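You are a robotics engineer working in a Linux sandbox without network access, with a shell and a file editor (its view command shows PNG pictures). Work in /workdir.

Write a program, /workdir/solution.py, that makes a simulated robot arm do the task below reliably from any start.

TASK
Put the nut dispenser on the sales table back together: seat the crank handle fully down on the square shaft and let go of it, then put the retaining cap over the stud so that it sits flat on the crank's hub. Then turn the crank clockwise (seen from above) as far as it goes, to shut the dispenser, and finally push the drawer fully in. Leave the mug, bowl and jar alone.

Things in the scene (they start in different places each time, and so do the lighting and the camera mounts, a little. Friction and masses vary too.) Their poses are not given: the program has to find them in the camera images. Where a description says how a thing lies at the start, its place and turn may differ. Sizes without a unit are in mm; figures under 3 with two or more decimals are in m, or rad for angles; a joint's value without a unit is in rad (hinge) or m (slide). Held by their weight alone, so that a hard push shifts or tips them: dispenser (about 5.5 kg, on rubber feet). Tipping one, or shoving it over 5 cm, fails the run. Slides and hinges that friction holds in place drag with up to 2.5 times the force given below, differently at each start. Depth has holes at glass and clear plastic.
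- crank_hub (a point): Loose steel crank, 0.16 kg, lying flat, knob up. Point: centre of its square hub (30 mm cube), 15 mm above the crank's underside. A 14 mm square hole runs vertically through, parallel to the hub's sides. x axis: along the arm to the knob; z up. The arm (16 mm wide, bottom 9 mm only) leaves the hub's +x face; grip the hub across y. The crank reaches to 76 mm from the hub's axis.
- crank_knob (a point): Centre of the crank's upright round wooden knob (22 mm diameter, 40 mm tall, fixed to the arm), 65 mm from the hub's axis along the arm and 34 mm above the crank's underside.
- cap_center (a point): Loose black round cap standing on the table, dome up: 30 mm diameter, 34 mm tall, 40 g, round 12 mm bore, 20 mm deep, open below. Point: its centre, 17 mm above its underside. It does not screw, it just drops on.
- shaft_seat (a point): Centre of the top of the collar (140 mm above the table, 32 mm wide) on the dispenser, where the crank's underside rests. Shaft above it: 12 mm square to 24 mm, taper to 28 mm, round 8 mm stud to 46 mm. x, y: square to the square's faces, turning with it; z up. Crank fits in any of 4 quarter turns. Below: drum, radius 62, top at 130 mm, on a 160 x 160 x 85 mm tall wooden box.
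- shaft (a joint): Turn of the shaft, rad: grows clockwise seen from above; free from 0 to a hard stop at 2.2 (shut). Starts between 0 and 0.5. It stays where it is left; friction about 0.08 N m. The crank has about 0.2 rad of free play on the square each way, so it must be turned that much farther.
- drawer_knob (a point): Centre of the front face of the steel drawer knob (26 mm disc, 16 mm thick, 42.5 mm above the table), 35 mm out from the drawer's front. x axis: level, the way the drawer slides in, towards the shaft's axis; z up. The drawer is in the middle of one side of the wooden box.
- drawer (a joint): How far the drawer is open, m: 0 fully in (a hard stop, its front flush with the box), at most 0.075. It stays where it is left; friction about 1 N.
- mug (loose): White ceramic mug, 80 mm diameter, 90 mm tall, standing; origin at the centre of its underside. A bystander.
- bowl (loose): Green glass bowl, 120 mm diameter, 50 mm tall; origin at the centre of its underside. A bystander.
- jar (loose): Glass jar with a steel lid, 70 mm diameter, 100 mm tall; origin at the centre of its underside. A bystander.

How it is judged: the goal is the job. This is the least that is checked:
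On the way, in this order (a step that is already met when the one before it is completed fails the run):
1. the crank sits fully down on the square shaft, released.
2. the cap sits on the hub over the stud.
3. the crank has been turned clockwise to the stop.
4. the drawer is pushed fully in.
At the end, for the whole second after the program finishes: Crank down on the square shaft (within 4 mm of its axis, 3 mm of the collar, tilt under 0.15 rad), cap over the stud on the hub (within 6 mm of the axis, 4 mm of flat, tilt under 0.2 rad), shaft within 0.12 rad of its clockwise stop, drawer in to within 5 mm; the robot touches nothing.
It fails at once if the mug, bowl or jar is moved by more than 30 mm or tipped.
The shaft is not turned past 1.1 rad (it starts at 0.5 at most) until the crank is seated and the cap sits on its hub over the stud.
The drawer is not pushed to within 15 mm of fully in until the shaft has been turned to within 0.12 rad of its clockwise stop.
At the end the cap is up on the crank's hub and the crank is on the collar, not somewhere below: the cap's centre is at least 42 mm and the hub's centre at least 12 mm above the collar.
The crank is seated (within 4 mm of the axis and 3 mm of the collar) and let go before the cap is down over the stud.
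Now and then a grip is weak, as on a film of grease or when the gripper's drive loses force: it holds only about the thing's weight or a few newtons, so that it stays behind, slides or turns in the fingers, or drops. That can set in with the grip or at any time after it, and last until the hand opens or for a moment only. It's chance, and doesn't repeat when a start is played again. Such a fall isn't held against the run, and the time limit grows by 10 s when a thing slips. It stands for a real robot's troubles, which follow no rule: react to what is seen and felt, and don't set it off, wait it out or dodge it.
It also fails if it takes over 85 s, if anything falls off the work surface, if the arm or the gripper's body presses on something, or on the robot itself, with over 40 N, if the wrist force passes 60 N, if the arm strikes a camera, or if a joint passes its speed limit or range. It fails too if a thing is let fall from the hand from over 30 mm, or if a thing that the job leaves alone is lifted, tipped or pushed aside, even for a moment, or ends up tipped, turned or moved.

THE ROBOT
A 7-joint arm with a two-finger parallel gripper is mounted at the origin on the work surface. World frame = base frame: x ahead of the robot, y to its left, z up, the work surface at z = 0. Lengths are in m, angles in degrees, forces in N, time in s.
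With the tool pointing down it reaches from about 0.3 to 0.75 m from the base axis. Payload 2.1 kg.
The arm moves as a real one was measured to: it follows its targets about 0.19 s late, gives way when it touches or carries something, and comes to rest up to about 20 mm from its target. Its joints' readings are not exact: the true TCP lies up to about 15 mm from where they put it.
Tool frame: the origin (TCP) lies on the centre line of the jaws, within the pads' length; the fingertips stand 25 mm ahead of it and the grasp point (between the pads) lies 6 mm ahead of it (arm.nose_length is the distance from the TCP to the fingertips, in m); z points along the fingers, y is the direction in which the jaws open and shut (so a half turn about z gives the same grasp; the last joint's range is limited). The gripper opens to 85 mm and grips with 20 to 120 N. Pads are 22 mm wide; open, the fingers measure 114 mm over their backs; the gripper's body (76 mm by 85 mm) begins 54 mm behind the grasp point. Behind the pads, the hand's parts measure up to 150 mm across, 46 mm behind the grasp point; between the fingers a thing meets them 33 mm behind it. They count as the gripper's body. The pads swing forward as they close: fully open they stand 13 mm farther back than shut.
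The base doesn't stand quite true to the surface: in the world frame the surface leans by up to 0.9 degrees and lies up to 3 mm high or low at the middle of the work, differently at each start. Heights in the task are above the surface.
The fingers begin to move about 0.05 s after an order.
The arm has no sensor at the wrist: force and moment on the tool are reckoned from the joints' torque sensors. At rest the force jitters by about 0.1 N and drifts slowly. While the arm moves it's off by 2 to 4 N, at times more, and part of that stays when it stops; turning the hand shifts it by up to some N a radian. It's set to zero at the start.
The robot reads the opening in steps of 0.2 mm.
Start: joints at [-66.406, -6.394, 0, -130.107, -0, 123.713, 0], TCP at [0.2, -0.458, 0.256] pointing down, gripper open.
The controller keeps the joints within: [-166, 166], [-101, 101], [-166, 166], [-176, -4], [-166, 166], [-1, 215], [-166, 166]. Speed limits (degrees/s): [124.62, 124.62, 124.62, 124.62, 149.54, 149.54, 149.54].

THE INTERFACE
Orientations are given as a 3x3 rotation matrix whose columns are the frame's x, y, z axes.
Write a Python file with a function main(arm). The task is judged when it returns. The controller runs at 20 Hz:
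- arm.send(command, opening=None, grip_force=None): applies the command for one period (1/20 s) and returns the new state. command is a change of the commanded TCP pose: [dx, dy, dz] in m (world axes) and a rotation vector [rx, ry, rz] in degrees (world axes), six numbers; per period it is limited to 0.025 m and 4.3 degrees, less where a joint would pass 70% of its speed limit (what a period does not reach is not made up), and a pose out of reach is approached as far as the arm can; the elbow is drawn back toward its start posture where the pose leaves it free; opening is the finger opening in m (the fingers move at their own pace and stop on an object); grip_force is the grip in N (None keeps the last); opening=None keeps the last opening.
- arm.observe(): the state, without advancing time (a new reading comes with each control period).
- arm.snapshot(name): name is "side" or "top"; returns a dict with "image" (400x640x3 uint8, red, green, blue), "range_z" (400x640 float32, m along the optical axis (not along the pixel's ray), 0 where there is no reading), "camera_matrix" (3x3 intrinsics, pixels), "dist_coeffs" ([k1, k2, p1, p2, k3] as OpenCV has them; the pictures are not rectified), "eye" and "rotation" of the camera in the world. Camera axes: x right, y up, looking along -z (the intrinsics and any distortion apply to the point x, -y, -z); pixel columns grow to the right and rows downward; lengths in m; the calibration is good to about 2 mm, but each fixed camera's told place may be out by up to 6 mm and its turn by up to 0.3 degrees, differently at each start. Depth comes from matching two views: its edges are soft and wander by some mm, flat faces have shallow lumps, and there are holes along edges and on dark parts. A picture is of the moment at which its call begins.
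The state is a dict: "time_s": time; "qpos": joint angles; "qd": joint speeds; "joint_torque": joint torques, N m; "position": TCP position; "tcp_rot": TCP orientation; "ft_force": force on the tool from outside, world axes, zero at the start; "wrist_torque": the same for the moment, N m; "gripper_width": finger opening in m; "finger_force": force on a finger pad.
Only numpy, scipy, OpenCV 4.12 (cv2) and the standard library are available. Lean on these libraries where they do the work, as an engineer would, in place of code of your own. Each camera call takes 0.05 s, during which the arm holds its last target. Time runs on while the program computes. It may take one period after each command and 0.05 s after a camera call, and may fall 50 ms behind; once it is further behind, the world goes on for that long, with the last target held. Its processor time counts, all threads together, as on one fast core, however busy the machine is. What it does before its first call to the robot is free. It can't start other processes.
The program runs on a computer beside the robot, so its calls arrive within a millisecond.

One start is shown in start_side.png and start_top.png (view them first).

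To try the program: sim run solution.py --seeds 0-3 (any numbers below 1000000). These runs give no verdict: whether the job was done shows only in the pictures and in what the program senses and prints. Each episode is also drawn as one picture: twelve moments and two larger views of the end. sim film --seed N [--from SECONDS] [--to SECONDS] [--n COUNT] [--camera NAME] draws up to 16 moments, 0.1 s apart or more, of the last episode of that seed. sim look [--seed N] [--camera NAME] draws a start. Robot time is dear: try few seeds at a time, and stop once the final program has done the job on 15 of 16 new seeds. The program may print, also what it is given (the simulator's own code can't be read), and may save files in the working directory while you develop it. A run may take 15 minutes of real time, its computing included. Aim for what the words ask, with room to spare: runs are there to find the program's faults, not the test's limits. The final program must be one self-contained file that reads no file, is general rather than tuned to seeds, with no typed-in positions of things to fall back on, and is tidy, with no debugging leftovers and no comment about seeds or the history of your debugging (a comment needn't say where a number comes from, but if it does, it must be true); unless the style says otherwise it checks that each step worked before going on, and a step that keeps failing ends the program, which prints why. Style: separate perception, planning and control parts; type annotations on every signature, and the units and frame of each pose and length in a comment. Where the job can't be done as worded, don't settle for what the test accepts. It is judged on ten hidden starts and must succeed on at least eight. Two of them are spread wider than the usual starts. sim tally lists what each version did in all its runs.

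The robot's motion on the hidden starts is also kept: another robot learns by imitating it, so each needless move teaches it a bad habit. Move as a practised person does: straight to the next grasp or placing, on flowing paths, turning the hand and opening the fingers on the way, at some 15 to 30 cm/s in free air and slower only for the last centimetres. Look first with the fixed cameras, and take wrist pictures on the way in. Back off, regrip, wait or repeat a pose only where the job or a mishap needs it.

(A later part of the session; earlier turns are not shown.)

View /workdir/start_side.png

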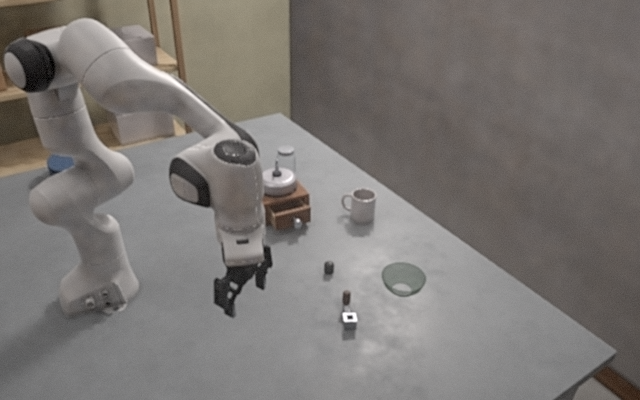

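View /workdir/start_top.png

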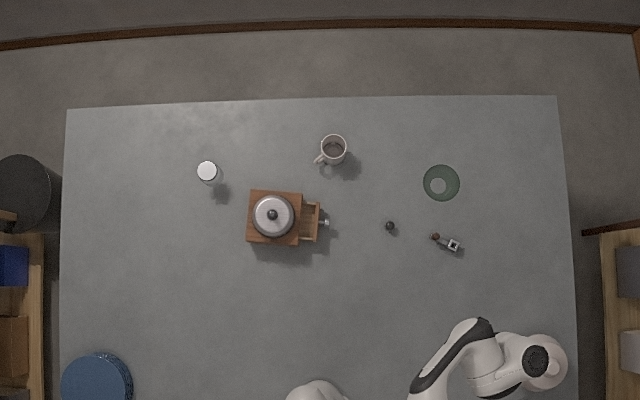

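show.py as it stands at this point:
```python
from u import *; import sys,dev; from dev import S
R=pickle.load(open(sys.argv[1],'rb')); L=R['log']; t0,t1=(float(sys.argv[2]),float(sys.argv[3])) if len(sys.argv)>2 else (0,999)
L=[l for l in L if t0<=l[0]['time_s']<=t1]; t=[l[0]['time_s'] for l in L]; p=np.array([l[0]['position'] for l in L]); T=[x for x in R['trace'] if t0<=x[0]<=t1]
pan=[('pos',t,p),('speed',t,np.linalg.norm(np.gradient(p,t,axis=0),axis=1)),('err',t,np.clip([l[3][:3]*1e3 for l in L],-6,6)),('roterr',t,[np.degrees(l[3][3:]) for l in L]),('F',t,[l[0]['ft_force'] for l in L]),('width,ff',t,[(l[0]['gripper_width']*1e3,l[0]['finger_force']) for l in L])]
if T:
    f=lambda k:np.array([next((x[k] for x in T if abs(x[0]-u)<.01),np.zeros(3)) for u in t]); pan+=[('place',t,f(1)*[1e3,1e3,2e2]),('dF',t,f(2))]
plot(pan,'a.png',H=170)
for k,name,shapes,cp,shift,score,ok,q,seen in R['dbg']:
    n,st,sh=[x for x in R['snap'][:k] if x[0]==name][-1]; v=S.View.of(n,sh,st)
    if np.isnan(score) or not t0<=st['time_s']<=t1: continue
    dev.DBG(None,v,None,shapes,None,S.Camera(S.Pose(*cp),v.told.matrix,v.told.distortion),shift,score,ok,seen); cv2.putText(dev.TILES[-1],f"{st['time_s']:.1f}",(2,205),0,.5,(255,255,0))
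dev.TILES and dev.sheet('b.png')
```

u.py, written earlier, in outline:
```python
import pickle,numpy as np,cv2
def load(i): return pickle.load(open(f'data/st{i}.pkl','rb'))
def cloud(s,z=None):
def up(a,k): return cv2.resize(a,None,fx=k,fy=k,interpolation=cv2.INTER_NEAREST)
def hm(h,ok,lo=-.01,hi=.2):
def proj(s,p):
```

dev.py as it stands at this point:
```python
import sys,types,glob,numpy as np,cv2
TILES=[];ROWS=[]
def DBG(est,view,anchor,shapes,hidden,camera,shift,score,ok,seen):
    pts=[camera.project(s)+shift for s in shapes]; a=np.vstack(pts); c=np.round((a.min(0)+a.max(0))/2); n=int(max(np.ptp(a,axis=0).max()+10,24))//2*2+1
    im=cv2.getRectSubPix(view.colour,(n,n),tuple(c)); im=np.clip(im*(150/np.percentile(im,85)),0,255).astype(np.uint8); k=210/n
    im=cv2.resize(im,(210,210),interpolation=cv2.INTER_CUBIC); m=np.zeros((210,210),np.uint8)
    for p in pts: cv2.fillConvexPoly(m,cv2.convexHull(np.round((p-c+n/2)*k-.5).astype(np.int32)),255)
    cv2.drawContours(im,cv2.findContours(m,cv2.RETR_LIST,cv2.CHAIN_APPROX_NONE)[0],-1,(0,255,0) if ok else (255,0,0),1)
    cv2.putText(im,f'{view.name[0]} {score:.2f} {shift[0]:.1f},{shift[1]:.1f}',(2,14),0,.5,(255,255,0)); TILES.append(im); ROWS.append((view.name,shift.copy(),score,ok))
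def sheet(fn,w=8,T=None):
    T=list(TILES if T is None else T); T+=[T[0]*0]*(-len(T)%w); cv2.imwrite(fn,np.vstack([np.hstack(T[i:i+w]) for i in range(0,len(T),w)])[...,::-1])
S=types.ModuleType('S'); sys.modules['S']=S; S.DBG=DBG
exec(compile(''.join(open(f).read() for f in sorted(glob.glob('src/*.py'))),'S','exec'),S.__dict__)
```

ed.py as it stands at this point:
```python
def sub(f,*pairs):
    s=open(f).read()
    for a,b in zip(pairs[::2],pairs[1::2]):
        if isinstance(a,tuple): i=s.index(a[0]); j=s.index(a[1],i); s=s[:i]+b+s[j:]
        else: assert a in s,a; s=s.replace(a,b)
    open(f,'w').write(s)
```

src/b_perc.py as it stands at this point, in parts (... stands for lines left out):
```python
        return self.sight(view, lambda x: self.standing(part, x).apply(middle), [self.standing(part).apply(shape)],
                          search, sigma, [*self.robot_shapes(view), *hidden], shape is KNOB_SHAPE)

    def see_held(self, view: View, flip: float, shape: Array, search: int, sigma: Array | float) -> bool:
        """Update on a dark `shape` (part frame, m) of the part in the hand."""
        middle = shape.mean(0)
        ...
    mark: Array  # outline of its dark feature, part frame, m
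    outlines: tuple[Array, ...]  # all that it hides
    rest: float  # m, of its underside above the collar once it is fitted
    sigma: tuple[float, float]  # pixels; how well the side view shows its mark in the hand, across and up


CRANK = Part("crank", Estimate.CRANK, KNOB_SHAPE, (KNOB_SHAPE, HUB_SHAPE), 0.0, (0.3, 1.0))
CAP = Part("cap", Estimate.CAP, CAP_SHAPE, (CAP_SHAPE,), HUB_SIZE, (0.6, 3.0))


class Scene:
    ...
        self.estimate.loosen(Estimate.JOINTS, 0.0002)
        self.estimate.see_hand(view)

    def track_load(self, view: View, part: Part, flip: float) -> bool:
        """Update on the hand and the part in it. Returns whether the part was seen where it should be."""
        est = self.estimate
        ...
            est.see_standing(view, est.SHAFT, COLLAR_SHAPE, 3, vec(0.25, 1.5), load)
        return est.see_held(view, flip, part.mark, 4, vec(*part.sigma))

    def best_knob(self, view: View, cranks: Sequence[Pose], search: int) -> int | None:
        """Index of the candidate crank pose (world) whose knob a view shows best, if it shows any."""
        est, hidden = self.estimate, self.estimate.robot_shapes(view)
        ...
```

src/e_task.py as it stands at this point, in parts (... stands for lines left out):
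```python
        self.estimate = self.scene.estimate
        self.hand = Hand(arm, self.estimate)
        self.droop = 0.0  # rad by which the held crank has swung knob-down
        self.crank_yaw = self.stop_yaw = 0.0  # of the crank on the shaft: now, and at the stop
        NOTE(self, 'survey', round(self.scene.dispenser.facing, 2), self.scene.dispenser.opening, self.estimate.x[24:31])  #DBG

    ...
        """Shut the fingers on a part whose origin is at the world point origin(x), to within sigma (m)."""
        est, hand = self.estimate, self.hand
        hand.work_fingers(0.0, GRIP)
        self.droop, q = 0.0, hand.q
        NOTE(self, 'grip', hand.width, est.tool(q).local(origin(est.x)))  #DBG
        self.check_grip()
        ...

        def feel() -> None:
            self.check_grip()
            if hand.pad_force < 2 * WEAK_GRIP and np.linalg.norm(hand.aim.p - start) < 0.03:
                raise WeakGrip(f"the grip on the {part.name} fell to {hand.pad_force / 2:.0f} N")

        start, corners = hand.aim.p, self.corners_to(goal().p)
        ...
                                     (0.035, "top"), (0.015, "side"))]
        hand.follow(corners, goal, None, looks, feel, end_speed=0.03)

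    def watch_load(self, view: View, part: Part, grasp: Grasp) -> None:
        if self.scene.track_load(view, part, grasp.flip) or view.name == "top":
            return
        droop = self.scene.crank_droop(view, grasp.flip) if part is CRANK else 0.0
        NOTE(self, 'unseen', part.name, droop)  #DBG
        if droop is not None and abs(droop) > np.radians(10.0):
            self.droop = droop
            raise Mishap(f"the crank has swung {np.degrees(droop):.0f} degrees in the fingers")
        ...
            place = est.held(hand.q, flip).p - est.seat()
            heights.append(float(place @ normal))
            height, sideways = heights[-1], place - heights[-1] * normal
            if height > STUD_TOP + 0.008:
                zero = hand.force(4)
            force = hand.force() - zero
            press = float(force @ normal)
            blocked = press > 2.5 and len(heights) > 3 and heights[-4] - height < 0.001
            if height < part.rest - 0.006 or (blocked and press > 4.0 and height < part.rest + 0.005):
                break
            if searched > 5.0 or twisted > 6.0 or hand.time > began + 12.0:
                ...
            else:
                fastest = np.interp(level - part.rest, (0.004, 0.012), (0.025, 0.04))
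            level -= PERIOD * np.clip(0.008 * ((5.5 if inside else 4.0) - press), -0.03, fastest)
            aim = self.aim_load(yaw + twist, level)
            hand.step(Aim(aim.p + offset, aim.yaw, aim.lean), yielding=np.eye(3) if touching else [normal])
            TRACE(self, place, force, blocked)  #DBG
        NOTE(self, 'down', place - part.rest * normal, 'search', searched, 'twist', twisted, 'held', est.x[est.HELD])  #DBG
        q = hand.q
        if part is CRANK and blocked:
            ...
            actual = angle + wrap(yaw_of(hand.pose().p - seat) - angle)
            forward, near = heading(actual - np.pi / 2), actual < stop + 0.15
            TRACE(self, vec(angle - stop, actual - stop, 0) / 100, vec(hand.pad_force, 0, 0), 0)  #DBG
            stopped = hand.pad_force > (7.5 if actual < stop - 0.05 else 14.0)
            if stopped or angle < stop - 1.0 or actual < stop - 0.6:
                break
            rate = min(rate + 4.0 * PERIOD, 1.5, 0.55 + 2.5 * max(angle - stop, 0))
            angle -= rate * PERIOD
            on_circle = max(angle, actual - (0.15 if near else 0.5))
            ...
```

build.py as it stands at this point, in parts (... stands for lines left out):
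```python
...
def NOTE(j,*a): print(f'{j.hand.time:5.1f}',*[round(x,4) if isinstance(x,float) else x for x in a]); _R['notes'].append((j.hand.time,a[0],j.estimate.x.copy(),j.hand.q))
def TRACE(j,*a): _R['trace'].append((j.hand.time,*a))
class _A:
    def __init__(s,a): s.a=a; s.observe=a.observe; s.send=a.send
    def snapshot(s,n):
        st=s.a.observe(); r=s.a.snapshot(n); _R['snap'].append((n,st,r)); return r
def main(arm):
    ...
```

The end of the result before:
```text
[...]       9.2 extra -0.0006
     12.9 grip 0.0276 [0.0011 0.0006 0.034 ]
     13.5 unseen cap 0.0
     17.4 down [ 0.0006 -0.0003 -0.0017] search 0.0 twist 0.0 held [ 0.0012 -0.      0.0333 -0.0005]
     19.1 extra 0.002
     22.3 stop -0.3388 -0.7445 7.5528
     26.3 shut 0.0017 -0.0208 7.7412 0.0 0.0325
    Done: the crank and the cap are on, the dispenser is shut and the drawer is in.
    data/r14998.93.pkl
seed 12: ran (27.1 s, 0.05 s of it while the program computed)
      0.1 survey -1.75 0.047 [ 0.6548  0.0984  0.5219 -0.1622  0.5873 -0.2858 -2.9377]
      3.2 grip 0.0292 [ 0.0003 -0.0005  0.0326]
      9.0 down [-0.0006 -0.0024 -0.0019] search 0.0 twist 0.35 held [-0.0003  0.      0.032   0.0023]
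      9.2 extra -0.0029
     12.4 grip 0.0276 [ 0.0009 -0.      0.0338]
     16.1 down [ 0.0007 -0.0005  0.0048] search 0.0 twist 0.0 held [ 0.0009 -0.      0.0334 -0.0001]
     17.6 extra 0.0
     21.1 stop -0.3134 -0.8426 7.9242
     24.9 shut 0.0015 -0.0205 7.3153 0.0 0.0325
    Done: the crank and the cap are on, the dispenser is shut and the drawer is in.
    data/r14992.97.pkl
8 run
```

```bash
cd /workdir; python3 show.py data/r14992.97.pkl 13 26; cp a.png c.png; python3 show.py data/r14961.01.pkl 11 22; cat > t10.py <<'E'
from u import *; from dev import *
ims=[]
for f in sys.argv[1:]:
    R=pickle.load(open(f,'rb')); e=S.Estimate(); e.x=R['notes'][-1][2]; row=[]
    sd=[s for s in R['snap'] if s[0]=='side']; tp=[s for s in R['snap'] if s[0]=='top']
    for n,st,s in (tp[0],tp[-1],sd[-2],sd[-1]):
        u=e.camera(S.View.of(n,s,st)).project(e.seat()); im=cv2.resize(cv2.getRectSubPix(s['image'],(84,84),tuple(u)),None,fx=2.5,fy=2.5,interpolation=cv2.INTER_CUBIC); row.append(np.clip(im*(150/np.percentile(im,80)),0,255).astype(np.uint8))
    ims.append(np.hstack(row))
sheet('b.png',2,ims)
E
python3 t10.py data/r149[4-9]*.pkl
```

View /workdir/c.png

View /workdir/a.png

View /workdir/b.png

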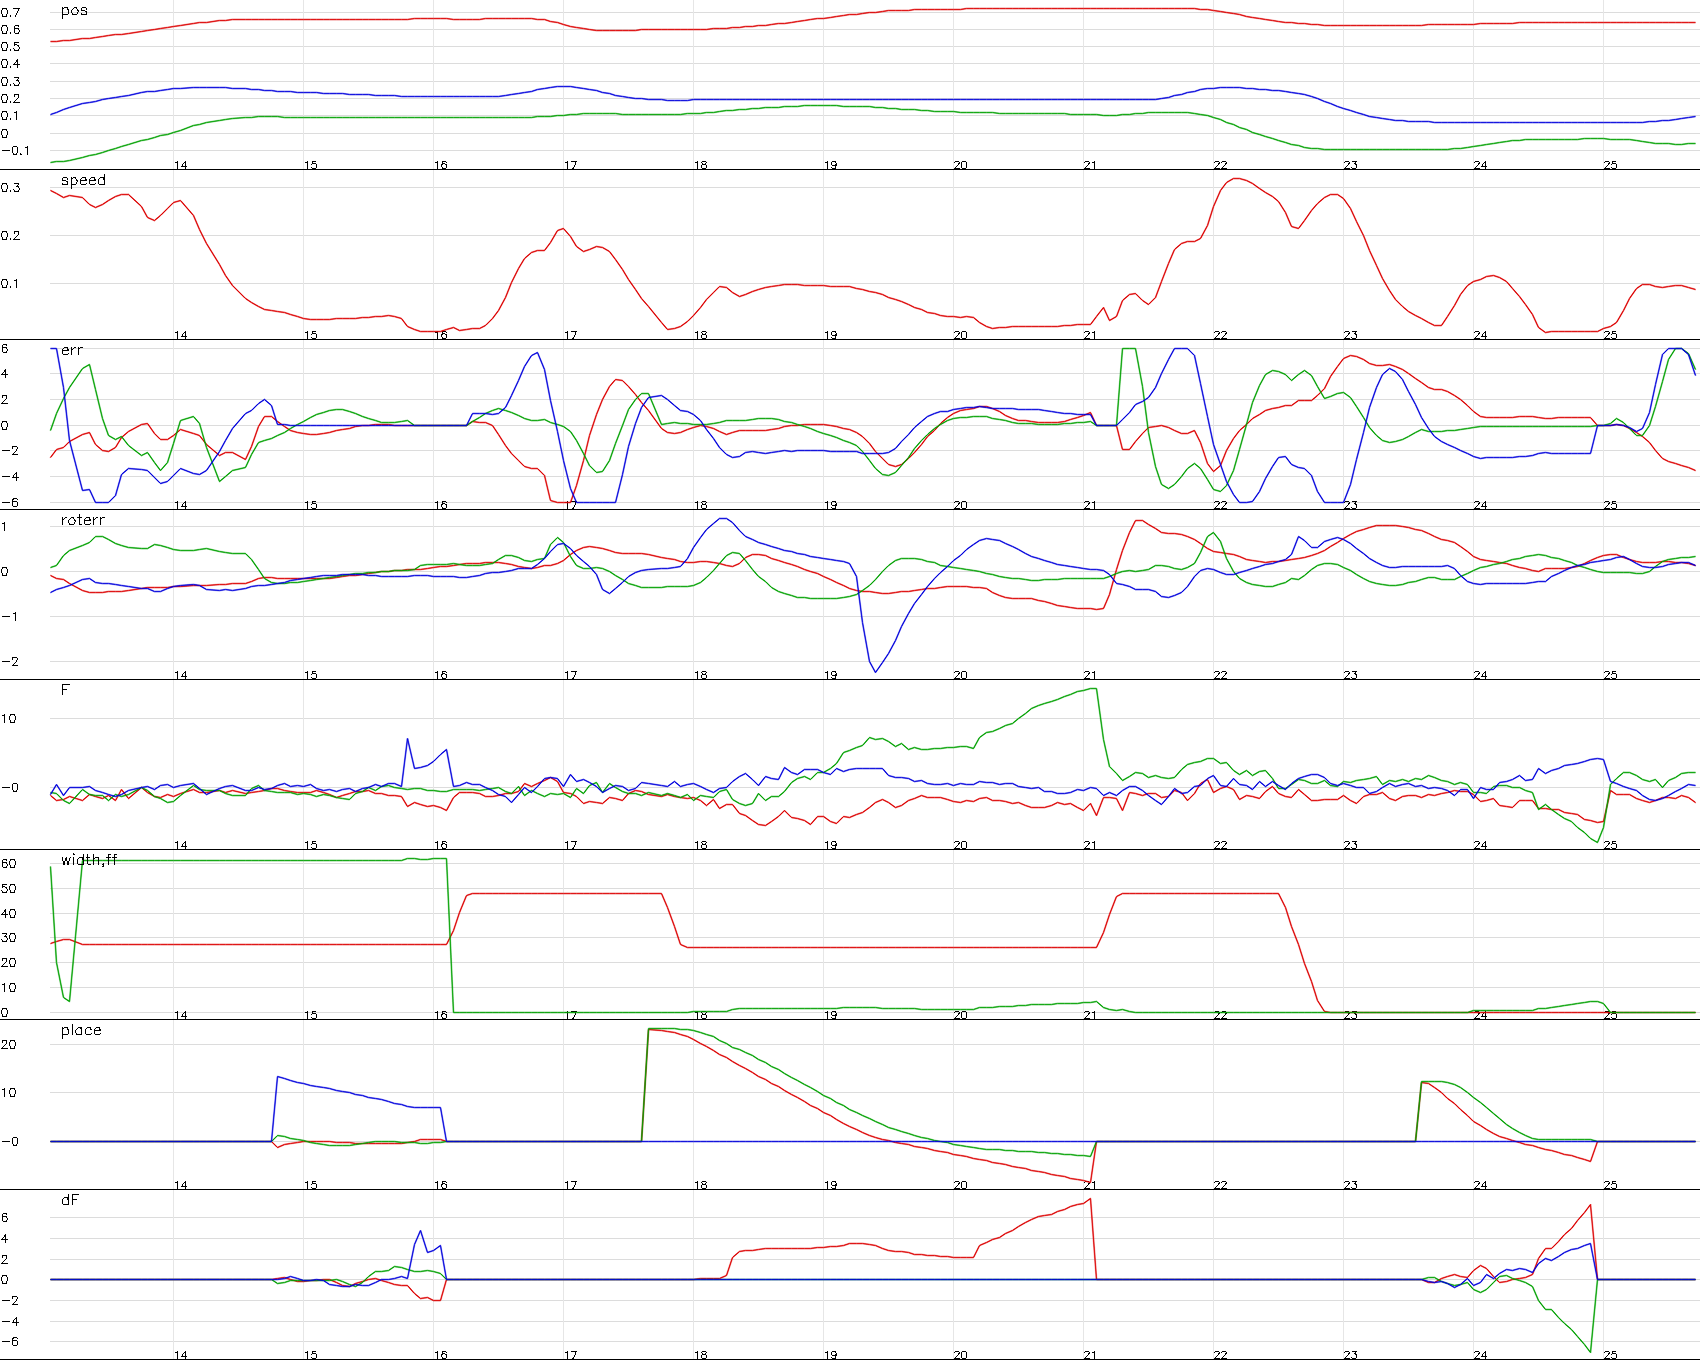

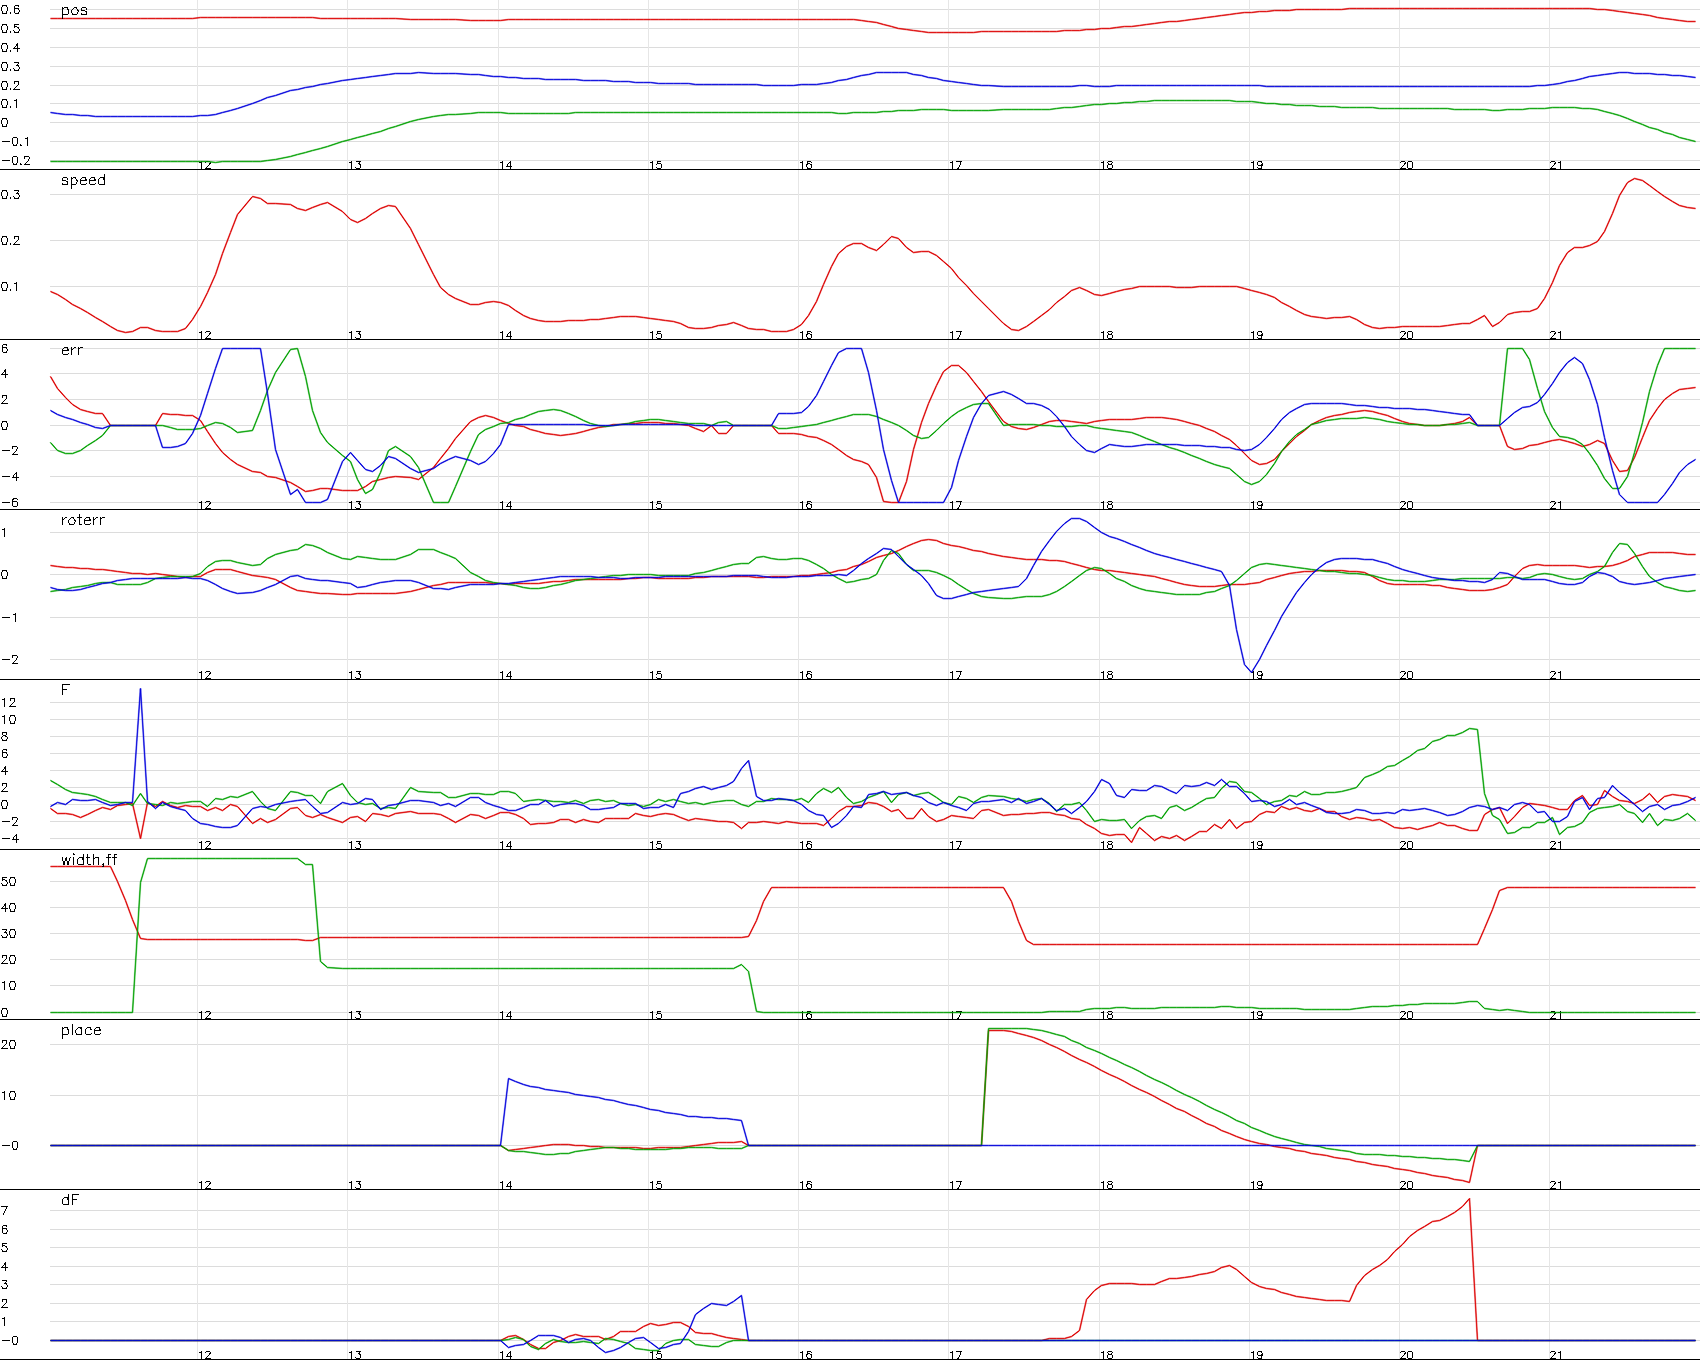

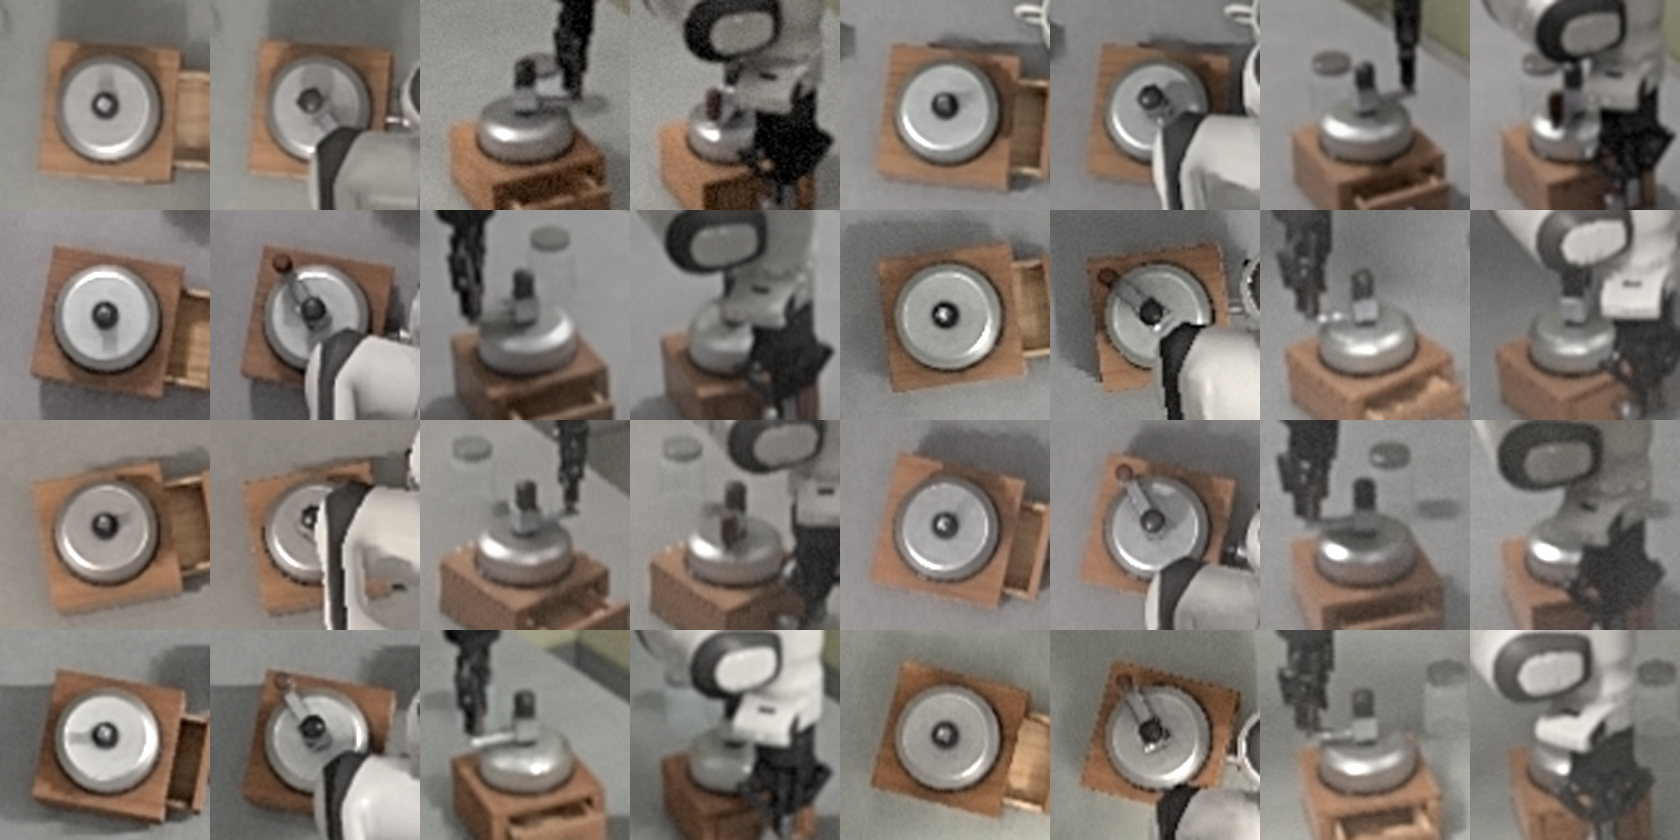

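```bash
cd /workdir; python3 - <<'E'
from ed import sub
sub('src/b_perc.py',
("    def see_held","\n\n\n# ====="),'''    def see_held_knob(self, view: View, flip: float, search: int) -> bool:
        """Update on the knob of the crank in the hand."""
        middle = KNOB_SHAPE.mean(0)
        return self.sight(view, lambda x: self.held(view.q, flip, x).apply(middle),
                          [self.held(view.q, flip).apply(KNOB_SHAPE)], search,
                          vec(0.3, 1.0) if view.name == "side" else 0.35, self.robot_shapes(view), brown=True)

    def see_held_cap(self, side: View, search: int) -> bool:
        """Update on the lower half of the cap in the hand, which shows around the near finger from end-on."""
        held = self.held(side.q, 1.0)
        if abs(wrap(2 * (yaw_of(held.R[:, 1]) - yaw_of(held.p - side.told.pose.p)))) > np.radians(25.0):
            return False
        top = held.apply(lathe([(0.019, 0.034), (0.019, 0.050)]))
        return self.sight(side, lambda x: self.held(side.q, 1.0, x).p, [held.apply(CAP_SHAPE)], search,
                          vec(0.5, 0.7), [top])''',
("    sigma: tuple","\n\nCRANK = Part"),"",", (0.3, 1.0))\nCAP",")\nCAP",", (0.6, 3.0))",")",
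("    def track_load","    def best_knob"),'''    def track_load(self, view: View, part: Part, flip: float, slipped: bool) -> float:
        """Update on the hand and on how the part sits in it, afresh if it may have `slipped`.
        Returns by how much (rad) the crank has swung knob-down, if too far to be fitted; otherwise 0."""
        est = self.estimate
        est.loosen(est.JOINTS, 0.0002)
        est.loosen(est.HELD, vec(0.0002, 0.0, 0.0002, 0.004))
        load = [est.held(view.q, flip).apply(outline) for outline in part.outlines]
        est.see_hand(view, load)
        if view.name == "top":
            if part is CRANK and not slipped:
                est.see_held_knob(view, flip, 4)
        elif part is CAP:
            if slipped or not est.see_held_cap(view, 3):
                est.loosen(est.HELD, vec(0.0005, 0.0, 0.008 if slipped else 0.002, 0.0))
                est.see_held_cap(view, 7)
        else:
            est.see_standing(view, est.SHAFT, COLLAR_SHAPE, 3, vec(0.25, 1.5), load)
            if slipped or not est.see_held_knob(view, flip, 4):
                droop = self.crank_droop(view, flip)
                if droop is not None and abs(droop) > np.radians(10.0):
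                    return droop
                if droop is not None:
                    est.loosen(est.HELD, vec(0.002, 0.0, 0.003, 0.05))
                    est.see_held_knob(view, flip, 5)
        return 0.0

''')
sub('src/e_task.py',
("    def watch_load","    def lower"),'''    def watch_load(self, view: View, part: Part, grasp: Grasp) -> None:
        self.droop = self.scene.track_load(view, part, grasp.flip, self.slipped)
        if self.droop:
            raise Mishap(f"the crank has swung {np.degrees(self.droop):.0f} degrees in the fingers")

''',
'''            if hand.pad_force < 2 * WEAK_GRIP and np.linalg.norm(hand.aim.p - start) < 0.03:
''','''            self.slipped |= hand.pad_force < 2 * WEAK_GRIP
            if self.slipped and np.linalg.norm(hand.aim.p - start) < 0.03:
''',
"self.droop, q = 0.0, hand.q","self.droop, self.slipped, q = 0.0, False, hand.q",
"        self.crank_yaw = self.stop_yaw","        self.slipped = False  # whether the present grip has been felt to go slack\n        self.crank_yaw = self.stop_yaw",
"            if height > STUD_TOP + 0.008:\n                zero","            if len(heights) <= 6:\n                zero",
"height < part.rest + 0.005):","height < part.rest + (0.005 if part is CRANK else 0.010)):",
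"            aim = self.aim_load(yaw + twist, level)\n","            level = max(level, height - 0.03)\n            aim = self.aim_load(yaw + twist, level)\n",
"(7.5 if actual < stop - 0.05","(6.2 if actual < stop - 0.05","0.55 + 2.5 * max(angle - stop, 0)","0.65 + 2.5 * max(angle - stop, 0)",
"        NOTE(self, 'down',","        NOTE(self, 'down', 'SLIPPED' * self.slipped,")
sub('build.py',"s.send=a.send\n","""s.n=0; s.tg=None; s.o=None; s.done=False
    def send(s,c,o=None,g=None):
        import os,json
        if not hasattr(s,'inj'): s.inj=json.load(open('inj.json')) if os.path.exists('inj.json') else None
        t=s.a.observe()['time_s']
        if o==0.0 and s.o!=0.0: s.n+=1; s.tg=t
        if o is not None: s.o=o
        if s.inj and s.n==s.inj[0] and s.o==0.0: o=s.inj[3] if s.inj[1]<t-s.tg<s.inj[2] else 0.0
        return s.a.send(c,o,g)
""")
E
cat > t11.py <<'E'
from u import *; from dev import *
for f in sys.argv[1:]:
    R=pickle.load(open(f,'rb')); sn=R['snap']; V=lambda s:S.View.of(s[0],s[2],s[1]); sc=S.Scene(V(sn[0]),V(sn[1])); e=sc.estimate; e.x=R['notes'][-1][2].copy(); TILES.clear()
    v=V([s for s in sn if s[0]=='top'][-1]); y=sc.crank_yaw(v,0.9)
    if y is None: print(f,None); continue
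    k=sc.on_shaft(y,0).apply(S.KNOB_SHAPE); sh,c=e.match(v,[k],2,brown=True); cam=e.camera(v); p=cam.on_plane(cam.project(k.mean(0))+sh,e.table(),.14+.035)[0]
    print(f,round(S.wrap(4*(S.yaw_of(p-e.seat())-sc.dispenser.facing+2.4))/4,3),round(c,2))
E
python3 t11.py data/r14[89]*.pkl
python3 build.py; echo '[2,1.3,1.6,0.036]' > inj.json;  sim run devrun.py --seeds 13-15 | grep -v -e printed -e "inside" -e peaks
```

```text
data/r14829.08.pkl 0.32 0.71
data/r14830.72.pkl -0.097 0.6
data/r14831.67.pkl 0.166 0.76
data/r14842.02.pkl 0.033 0.61
data/r14949.22.pkl -0.051 0.62
data/r14960.48.pkl 0.092 0.73
data/r14961.01.pkl -0.006 0.87
data/r14961.07.pkl 0.017 0.87
data/r14986.55.pkl 0.611 0.68
data/r14990.80.pkl 0.438 0.66
data/r14992.97.pkl -0.102 0.66
data/r14998.93.pkl -0.654 0.75
seed 13: ran (33.51 s, 0.16 s of it while the program computed)
      0.1 survey -1.69 0.064 [ 0.5488  0.0717  0.6362 -0.3129  0.5101 -0.2943 -0.5352]
      3.0 grip 0.029 [-0.0003 -0.0008  0.0321]
     10.2 down  [-0.0015 -0.0023 -0.0008] search 0.0 twist 2.25 held [ 0.0007  0.      0.0327 -0.0068]
     10.4 extra -0.0036
     13.9 grip 0.0276 [0.0008 0.0002 0.0346]
    At 16.6 s, attempt 1 to put the cap on: the fingers are 35 mm apart, so they don't hold the part.
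     19.0 grip 0.0283 [ 0.0011 -0.0012  0.0331]
     22.9 down  [ 0.0011 -0.      0.0002] search 0.0 twist 0.0 held [ 0.0014 -0.      0.0308  0.    ]
     24.6 extra -0.0008
     27.2 stop -0.2145 -0.513 6.2913
     31.2 shut -0.0006 -0.026 7.4747 0.0 0.0325
    Done: the crank and the cap are on, the dispenser is shut and the drawer is in.
    data/r15112.14.pkl
seed 14: stopped at 61.95 s: the program stopped with an error, or used up its computing time (61.95 s, 0.05 s of it while the program computed)
    Traceback (most recent call last):
      File "/workdir/devrun.py", line 1489, in main
        fn=f'data/r{_t.time()%1e5:.2f}.pkl'; pickle.dump(_R,open(fn,'wb')); print(fn)
                                             ~~~~~~~~~~~^^^^^^^^^^^^^^^^^^
    OSError: [Errno 27] File too large
      0.1 survey -1.36 0.053 [ 0.5323  0.1591  0.5661 -0.1876  0.6124 -0.2798  1.416 ]
      3.2 grip 0.029 [ 0.0005 -0.0002  0.0325]
      8.4 down  [-0.     -0.0014 -0.0008] search 0.0 twist 0.0 held [0.0021 0.     0.0327 0.0003]
      8.6 extra -0.003
     11.8 grip 0.0278 [0.0007 0.0002 0.0338]
    At 14.5 s, attempt 1 to put the cap on: the fingers are 36 mm apart, so they don't hold the part.
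     17.4 grip 0.0294 [ 0.0005 -0.0012  0.0333]
    At 30.6 s, attempt 2 to put the cap on: the cap does not go down over the stud.
     33.0 grip 0.0287 [0.0011 0.0011 0.0329]
    At 46.2 s, attempt 3 to put the cap on: the cap does not go down over the stud.
     48.5 grip 0.0285 [0.0011 0.0011 0.0329]
    At 61.9 s, attempt 4 to put the cap on: the cap does not go down over the stud.
    Stopped: could not put the cap on in 4 attempts.
seed 15: ran (29.11 s, 0.11 s of it while the program computed)
      0.1 survey -1.83 0.044 [ 0.5154  0.1373  0.5895 -0.2729  0.4965 -0.3074  2.6781]
      3.0 grip 0.0292 [-0.0002 -0.0007  0.0319]
      9.5 down  [-0.0013 -0.0049 -0.0026] search 0.0 twist 1.1 held [-0.0011  0.      0.0317  0.0117]
      9.7 extra -0.0045
     13.2 grip 0.0278 [0.0011 0.0005 0.0342]
    At 14.2 s, attempt 1 to put the cap on: the grip on the cap fell to 12 N.
     14.5 grip 0.0276 [0.0001 0.     0.0344]
     18.9 down  [ 0.0002 -0.0007  0.001 ] search 0.0 twist 0.0 held [ 0.0019 -0.      0.0303  0.    ]
     20.6 extra -0.0014
     23.1 stop -0.2615 -0.5569 6.2581
     26.9 shut 0.0019 -0.0196 7.0804 0.0 0.0325
    Done: the crank and the cap are on, the dispenser is shut and the drawer is in.
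    data/r15112.09.pkl
seed 13 drawn, picture: /workdir/pics/film_37_13.png
seed 14 drawn, picture: /workdir/pics/film_37_14.png
seed 15 drawn, picture: /workdir/pics/film_37_15.png
3 run
```

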